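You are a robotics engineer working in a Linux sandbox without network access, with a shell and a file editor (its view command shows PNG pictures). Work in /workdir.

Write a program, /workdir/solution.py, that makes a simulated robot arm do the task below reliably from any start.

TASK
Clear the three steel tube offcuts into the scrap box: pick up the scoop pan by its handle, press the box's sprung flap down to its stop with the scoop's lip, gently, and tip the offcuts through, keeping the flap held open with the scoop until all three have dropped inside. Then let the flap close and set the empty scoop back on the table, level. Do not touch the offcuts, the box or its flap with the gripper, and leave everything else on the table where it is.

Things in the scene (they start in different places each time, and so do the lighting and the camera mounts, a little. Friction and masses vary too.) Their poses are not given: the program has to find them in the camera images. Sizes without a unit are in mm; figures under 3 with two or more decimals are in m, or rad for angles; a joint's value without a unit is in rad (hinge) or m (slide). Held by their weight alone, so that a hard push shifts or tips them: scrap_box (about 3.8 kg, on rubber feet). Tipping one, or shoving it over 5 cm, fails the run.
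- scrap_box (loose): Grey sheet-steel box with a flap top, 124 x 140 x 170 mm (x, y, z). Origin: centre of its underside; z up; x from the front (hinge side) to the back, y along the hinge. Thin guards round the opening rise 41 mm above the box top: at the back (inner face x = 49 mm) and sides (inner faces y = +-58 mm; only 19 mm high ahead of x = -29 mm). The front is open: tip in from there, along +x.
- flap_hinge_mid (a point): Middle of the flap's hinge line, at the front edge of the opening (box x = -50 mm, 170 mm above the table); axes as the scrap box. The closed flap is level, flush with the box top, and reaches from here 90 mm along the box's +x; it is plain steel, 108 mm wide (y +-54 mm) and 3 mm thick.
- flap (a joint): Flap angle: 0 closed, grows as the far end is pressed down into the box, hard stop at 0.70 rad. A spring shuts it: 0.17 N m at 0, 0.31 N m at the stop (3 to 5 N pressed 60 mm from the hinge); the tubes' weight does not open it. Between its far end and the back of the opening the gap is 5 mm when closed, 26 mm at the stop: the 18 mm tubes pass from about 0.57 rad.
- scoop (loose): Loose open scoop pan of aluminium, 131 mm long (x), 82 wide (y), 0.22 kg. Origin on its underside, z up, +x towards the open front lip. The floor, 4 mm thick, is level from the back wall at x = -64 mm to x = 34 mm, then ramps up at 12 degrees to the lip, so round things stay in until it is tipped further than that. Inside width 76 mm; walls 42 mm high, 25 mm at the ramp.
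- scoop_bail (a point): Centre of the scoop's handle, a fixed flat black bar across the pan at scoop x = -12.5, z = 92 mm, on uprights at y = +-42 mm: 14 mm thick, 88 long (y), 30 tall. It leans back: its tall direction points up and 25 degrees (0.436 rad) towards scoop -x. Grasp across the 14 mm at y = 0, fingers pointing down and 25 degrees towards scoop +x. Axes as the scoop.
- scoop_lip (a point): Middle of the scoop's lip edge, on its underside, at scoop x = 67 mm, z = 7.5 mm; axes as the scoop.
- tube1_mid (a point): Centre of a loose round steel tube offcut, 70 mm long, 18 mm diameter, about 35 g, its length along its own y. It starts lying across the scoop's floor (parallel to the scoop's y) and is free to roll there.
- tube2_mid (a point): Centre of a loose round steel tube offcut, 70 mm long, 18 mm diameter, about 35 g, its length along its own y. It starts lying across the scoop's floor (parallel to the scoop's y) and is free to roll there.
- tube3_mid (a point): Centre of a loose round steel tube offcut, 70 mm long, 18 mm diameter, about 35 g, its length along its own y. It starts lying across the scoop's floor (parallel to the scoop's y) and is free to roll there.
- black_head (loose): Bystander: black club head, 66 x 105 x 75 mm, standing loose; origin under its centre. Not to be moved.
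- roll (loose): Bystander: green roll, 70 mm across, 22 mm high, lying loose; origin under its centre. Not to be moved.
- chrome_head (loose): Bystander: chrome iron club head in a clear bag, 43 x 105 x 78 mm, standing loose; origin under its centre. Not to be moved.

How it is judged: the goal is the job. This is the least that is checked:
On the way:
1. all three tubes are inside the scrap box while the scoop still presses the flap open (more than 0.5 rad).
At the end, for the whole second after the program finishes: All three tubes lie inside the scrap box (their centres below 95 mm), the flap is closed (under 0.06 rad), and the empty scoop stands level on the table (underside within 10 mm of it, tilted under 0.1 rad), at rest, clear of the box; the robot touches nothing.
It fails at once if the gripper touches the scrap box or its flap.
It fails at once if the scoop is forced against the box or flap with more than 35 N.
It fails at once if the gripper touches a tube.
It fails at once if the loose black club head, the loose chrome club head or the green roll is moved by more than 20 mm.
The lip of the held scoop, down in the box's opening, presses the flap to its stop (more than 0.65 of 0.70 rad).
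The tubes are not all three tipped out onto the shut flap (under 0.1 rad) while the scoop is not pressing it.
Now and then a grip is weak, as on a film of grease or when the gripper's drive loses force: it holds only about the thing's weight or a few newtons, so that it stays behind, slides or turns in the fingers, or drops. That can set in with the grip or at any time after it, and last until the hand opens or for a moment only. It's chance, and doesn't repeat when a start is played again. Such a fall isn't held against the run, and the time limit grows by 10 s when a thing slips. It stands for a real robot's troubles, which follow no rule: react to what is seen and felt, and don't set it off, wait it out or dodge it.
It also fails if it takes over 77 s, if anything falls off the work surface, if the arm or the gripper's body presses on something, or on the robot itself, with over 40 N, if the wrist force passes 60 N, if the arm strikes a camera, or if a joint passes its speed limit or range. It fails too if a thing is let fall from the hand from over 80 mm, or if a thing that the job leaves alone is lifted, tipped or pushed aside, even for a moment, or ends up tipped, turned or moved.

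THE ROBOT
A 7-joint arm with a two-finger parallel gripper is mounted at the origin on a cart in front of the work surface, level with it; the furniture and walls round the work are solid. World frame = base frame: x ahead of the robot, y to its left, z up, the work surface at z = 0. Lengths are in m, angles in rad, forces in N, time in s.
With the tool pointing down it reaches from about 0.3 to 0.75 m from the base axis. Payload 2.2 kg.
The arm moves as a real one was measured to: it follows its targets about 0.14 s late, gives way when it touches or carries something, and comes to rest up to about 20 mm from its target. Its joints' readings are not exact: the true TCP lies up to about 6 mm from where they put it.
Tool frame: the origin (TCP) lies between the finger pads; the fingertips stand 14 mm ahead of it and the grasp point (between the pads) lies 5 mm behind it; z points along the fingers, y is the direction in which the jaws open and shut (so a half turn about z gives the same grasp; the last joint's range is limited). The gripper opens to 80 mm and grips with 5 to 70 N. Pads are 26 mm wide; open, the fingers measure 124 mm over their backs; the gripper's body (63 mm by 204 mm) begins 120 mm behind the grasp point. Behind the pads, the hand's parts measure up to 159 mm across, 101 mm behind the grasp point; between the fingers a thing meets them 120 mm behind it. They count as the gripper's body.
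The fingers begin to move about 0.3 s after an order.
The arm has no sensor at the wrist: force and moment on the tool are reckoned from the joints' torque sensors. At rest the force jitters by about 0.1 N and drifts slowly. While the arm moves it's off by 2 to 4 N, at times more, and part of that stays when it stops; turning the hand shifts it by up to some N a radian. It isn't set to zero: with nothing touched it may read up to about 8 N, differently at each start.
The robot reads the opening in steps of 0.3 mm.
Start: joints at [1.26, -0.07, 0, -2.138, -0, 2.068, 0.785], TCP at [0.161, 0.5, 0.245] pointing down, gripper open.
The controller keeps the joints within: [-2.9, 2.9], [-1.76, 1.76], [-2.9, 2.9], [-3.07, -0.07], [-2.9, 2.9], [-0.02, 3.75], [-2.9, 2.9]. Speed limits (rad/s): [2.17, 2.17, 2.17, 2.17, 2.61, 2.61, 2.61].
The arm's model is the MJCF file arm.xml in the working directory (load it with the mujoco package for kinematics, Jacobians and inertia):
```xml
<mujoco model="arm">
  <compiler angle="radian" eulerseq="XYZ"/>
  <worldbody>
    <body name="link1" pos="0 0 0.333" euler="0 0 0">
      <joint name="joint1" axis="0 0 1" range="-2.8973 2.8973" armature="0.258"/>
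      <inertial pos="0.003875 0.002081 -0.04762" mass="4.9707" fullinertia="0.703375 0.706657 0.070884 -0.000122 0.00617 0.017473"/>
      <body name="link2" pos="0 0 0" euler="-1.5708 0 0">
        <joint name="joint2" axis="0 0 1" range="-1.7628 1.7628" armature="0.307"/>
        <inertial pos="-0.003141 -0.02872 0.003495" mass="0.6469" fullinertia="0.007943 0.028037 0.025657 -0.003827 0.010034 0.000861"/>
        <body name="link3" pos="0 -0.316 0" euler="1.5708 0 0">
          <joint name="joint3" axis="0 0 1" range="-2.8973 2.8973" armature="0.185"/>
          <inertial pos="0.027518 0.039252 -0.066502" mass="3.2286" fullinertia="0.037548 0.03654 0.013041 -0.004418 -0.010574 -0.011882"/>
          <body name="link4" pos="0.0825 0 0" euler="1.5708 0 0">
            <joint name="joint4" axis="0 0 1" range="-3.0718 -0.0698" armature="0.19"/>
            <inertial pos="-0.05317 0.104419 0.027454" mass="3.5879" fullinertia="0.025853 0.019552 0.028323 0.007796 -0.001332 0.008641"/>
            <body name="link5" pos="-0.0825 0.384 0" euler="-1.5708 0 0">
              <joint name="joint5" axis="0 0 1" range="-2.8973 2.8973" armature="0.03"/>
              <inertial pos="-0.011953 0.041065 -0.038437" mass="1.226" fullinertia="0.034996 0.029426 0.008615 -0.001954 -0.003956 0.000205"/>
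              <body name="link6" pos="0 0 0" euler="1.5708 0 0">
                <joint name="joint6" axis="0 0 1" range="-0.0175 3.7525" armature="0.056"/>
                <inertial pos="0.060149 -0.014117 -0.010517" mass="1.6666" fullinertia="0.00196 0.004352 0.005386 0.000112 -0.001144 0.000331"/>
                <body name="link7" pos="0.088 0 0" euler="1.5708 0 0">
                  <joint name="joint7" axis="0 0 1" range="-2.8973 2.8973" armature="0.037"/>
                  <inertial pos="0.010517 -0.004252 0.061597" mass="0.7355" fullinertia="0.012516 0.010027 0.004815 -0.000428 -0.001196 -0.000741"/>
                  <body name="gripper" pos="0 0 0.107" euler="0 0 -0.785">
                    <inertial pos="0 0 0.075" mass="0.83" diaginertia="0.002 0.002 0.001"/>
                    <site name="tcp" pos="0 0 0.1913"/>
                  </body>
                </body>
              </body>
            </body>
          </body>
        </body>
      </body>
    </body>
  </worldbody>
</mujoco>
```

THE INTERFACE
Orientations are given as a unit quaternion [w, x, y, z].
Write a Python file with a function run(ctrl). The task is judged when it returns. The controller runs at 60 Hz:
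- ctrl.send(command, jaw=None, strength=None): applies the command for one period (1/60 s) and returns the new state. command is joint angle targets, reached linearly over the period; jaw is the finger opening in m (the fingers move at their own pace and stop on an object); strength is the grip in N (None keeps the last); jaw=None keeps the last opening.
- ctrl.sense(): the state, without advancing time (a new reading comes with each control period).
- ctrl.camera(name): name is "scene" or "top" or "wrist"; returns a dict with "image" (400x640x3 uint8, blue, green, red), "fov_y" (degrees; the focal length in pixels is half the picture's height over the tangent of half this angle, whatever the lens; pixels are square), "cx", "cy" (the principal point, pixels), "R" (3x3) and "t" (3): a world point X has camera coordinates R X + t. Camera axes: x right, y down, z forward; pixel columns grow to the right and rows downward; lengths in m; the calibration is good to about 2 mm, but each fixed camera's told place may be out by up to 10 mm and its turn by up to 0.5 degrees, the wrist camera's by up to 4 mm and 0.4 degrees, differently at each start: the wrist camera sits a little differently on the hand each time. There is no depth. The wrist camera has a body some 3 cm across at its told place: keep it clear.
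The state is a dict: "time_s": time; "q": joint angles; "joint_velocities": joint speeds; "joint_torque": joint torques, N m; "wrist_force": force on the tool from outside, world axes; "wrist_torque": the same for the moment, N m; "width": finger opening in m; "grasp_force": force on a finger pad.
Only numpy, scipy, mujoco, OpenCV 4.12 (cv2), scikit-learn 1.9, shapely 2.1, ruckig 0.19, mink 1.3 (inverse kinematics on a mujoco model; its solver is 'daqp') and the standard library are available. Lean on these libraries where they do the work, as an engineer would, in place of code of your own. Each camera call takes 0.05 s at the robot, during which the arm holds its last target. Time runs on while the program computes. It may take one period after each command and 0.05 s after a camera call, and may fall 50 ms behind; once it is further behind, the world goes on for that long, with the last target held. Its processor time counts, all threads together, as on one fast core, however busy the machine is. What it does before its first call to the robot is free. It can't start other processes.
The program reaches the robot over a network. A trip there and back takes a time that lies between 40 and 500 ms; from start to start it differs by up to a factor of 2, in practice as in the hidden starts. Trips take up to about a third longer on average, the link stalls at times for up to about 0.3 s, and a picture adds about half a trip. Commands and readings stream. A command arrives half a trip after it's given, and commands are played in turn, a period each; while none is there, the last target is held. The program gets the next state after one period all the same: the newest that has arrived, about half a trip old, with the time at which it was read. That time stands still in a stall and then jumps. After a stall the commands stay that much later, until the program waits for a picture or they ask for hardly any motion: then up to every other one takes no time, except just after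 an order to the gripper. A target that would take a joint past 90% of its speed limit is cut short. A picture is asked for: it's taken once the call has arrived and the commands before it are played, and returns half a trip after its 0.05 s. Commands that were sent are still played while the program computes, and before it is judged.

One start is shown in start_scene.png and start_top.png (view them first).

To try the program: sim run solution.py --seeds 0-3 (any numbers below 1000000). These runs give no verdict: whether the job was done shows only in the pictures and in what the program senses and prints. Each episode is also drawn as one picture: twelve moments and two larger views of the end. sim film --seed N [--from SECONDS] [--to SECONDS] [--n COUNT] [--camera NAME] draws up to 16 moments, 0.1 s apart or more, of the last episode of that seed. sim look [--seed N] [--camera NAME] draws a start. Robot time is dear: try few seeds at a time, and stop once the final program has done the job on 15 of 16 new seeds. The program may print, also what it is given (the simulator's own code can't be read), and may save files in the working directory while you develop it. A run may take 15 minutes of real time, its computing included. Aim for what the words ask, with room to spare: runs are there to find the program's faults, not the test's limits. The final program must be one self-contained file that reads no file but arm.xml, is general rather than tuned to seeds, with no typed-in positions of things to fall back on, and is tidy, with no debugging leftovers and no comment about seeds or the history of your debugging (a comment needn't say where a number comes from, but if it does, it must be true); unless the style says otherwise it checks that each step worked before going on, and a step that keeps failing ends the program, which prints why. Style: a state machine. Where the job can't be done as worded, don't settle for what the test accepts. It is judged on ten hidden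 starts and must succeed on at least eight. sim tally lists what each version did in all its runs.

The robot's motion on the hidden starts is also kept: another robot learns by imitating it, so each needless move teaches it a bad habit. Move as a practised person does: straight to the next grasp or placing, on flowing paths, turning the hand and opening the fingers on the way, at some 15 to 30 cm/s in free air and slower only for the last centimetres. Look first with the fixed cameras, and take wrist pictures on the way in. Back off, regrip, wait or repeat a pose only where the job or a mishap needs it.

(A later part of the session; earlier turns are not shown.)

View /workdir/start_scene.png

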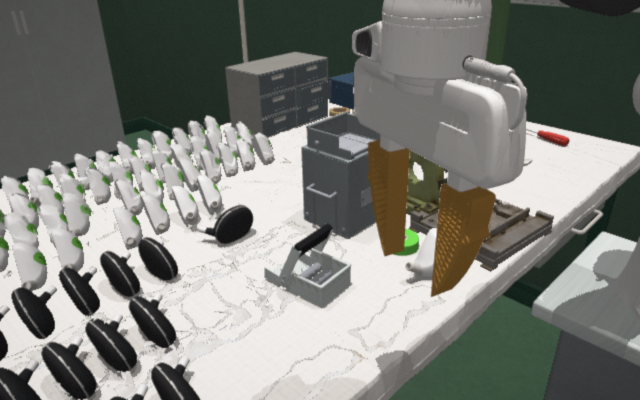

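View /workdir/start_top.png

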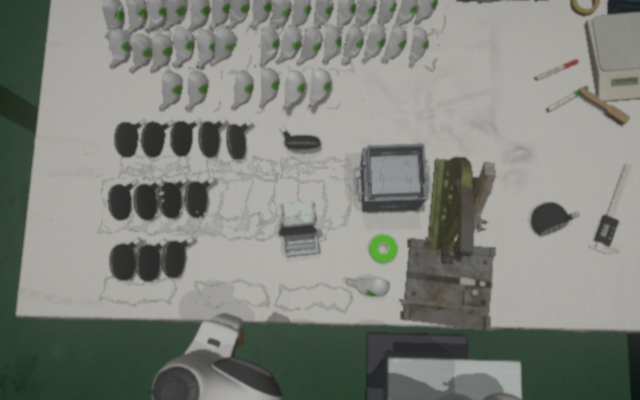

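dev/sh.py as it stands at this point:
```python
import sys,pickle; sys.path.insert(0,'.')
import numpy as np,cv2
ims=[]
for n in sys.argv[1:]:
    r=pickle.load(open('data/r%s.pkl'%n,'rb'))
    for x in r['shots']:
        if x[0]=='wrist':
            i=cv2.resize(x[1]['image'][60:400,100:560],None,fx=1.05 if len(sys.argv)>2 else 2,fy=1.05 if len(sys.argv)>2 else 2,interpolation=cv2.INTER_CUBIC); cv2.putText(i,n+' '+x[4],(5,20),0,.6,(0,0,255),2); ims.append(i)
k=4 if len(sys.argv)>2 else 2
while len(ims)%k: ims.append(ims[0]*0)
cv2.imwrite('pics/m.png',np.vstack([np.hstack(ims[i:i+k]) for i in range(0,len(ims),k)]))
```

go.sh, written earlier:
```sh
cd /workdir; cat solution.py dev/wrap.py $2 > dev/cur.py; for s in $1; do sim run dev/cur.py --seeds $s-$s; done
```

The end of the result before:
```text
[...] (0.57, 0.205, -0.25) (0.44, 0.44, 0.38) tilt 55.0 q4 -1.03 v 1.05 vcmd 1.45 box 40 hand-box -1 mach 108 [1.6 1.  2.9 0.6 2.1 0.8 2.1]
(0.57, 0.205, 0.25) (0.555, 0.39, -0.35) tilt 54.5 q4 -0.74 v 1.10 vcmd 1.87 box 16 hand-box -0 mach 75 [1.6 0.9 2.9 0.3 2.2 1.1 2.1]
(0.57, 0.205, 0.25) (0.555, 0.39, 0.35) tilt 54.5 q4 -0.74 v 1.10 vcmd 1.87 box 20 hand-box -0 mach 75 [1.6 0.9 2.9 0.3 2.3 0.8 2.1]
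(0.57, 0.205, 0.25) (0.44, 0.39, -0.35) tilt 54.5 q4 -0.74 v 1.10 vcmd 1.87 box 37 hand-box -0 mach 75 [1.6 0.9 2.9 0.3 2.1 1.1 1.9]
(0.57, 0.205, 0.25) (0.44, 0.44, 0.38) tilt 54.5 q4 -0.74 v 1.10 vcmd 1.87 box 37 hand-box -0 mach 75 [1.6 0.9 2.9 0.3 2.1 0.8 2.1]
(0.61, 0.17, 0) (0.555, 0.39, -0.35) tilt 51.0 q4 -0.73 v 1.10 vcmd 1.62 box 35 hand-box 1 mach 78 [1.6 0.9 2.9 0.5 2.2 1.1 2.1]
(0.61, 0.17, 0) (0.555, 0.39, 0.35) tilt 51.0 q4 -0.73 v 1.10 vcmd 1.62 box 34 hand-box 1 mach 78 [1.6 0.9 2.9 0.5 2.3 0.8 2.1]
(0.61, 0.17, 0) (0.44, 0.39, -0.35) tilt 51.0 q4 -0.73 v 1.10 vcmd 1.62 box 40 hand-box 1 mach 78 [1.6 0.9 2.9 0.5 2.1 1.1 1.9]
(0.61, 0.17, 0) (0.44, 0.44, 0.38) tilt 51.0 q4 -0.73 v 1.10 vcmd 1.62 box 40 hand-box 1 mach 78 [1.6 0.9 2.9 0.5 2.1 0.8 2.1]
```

```bash
cd /workdir; cat > dev/f_half.py <<'E'
_st=Job.steepest_tilt; _at=at_stop; _pr=Job.press; _first=[True]
def _tip(j):
    if not _first[0]: return _tip0(j)
    _first[0]=False; j.bare_force=j.arm.force
    j.arm.follow(j.hinge_path((0.02, 0.03, -0.04), (0.041, 0.004, -0.03), (0.041, 0.001, 0.2),(0.034,0.006,0.5)),0.15,1.0,lambda _:j.bear_flap())
    j.tipped=j.pressed=True; j.arm.hold(.6); return j.withdraw
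_tip0=Job.tip; _tip.__name__='tip'; Job.tip=_tip
E
F='^ *[0-9.]* s  \(appr\|grip\|carry\|withd\|sight\|survey\|let\|press\|insp\)\|printed\|1 run'
bash go.sh "135 127 158 134" | grep -v "$F"; bash go.sh 3 dev/f_half.py | grep -v "$F"; python dev/sh.py 9 10 11 12 13
```

View /workdir/pics/m.png

```text
seed 135: ran (19.74 s, 0.37 s of it while the program computed)
  peaks (forces smoothed over 0.04 s; joint_speed as a share of its limit): {'wrist_N': 7.78, 'joint_speed': 0.53}
        [0.59598926 0.1532718 ] 0.27738215003981015 0.5568917020029163 0.43787541480033143
       scoop [ 5.1 -2.2 -1.  -1.3  1.4 -9.3] 0.56
       moved [ 0.1  0.7 -1.3 -1.2 -3.6  0.1] 0.65
       box [ -0.9  -5.1   0.2  -4.5  -0.  -12.7] 0.62
      6.8 s  tip
       end [0.026  0.0057 0.9163] 52.50000000000001
       press 9.8 12.3 2.7 [0.0231 0.0024 0.9294]
       moved [-0.1 -0.1  0.7 -0.4  1.6  0.1] 0.62
       change 0.01 True
     13.9 s  put_back
       scoop [-0.2 -0.2 -0.8 -2.   1.4  4.2] 0.56
    Done.
    /workdir/data/r9.pkl
seed 135 drawn, picture: /workdir/pics/film_19_135.png
seed 127: ran (19.08 s, 0.5 s of it while the program computed)
  peaks (forces smoothed over 0.04 s; joint_speed as a share of its limit): {'wrist_N': 9.25, 'joint_speed': 0.52}
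        [0.56199462 0.14671623] 0.22926489906357783 0.5684382331318778 0.41879582261825266
       scoop [ 3.7 -4.9 -0.1 -0.8  1.9 -3.1] 0.55
       moved [ 0.3  0.8  1.3 -0.7 -1.8 -0.1] 0.53
       box [-1.2 -0.9  0.6 -0.1 -1.6 -1.6] 0.68
      6.7 s  tip
       end [0.026  0.0082 0.9599] 55.0
       press 9.8 13.9 0.5 [0.0245 0.0073 0.9631]
       moved [ 0.4  0.2 -2.3 -0.8  2.5 -0.1] 0.58
       change 0.0 True
     13.5 s  put_back
       scoop [-0.2 -0.4 -0.2 -0.6  2.1  0.3] 0.56
    Done.
    /workdir/data/r10.pkl
seed 127 drawn, picture: /workdir/pics/film_20_127.png
seed 158: ran (19.02 s, 0.53 s of it while the program computed)
  peaks (forces smoothed over 0.04 s; joint_speed as a share of its limit): {'wrist_N': 14.43, 'joint_speed': 0.54}
        [0.61855069 0.1865407 ] 0.08400528365298317 0.5745883548211451 0.4139546189004409
       scoop [14.2 -5.8  2.7 -1.7 -0.4  6.6] 0.6
       moved [-0.5 -2.9  0.6  0.3  7.2  0.2] 0.57
       box [ -0.5  -7.3   2.3  -1.1  -0.3 -17.2] 0.64
      6.8 s  tip
       end [0.03   0.0036 0.8203] 47.0
       press 14.8 18.9 4.2 [ 0.0263 -0.0011  0.8376]
       moved [ 0.1 -0.2 -1.1  0.7  9.1  0.3] 0.56
       change 0.09 True
     13.6 s  put_back
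       scoop [ 0.3 -0.2  0.3 -1.2 -2.   3.9] 0.55
    Done.
    /workdir/data/r11.pkl
seed 158 drawn, picture: /workdir/pics/film_21_158.png
seed 134: ran (19.09 s, 0.47 s of it while the program computed)
  peaks (forces smoothed over 0.04 s; joint_speed as a share of its limit): {'wrist_N': 17.67, 'joint_speed': 0.55}
        [0.61920486 0.16209903] 0.17211151328286434 0.5903675734469491 0.46054495286133434
       scoop [ 9.9  6.9 -0.5 -0.1  1.6  2.9] 0.57
       moved [-0.3  1.8  1.2 -0.9  1.2 -0.3] 0.53
       box [ -0.   -5.5   1.5   1.4  -1.2 -14.1] 0.66
      6.6 s  tip
       end [0.03   0.0039 0.829 ] 47.5
       press 14.8 19.9 2.1 [0.0276 0.0015 0.8388]
       moved [ 0.4  0.1 -1.4 -0.   5.3 -0.4] 0.51
       change 0.01 True
     13.6 s  put_back
       scoop [-2.7 -1.8  0.1 -0.1  0.3 -2.6] 0.51
    Done.
    /workdir/data/r12.pkl
seed 134 drawn, picture: /workdir/pics/film_22_134.png
seed 3: ran (16.42 s, 0.53 s of it while the program computed)
  peaks (forces smoothed over 0.04 s; joint_speed as a share of its limit): {'wrist_N': 11.98, 'joint_speed': 0.46}
        [0.57043943 0.14304258] 0.07461794286102214 0.5950540084802667 0.49318641587422074
       scoop [  1.4   3.3   2.6  -0.4   3.4 -17.3] 0.53
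       moved [-0.2 -0.5  0.7 -0.6 -0.6 -0.3] 0.52
       box [ -4.4  -1.8   1.3  -2.5  -1.1 -12. ] 0.68
      6.5 s  tip
       moved [ 0.3 -0.2 -0.5 -0.9  3.3 -0.3] 0.53
       change 0.1 True
     10.9 s  put_back
       scoop [ 1.2  1.4  0.8 -0.5  3.1  2.1] 0.55
    Done.
    /workdir/data/r13.pkl
seed 3 drawn, picture: /workdir/pics/film_23_3.png
```

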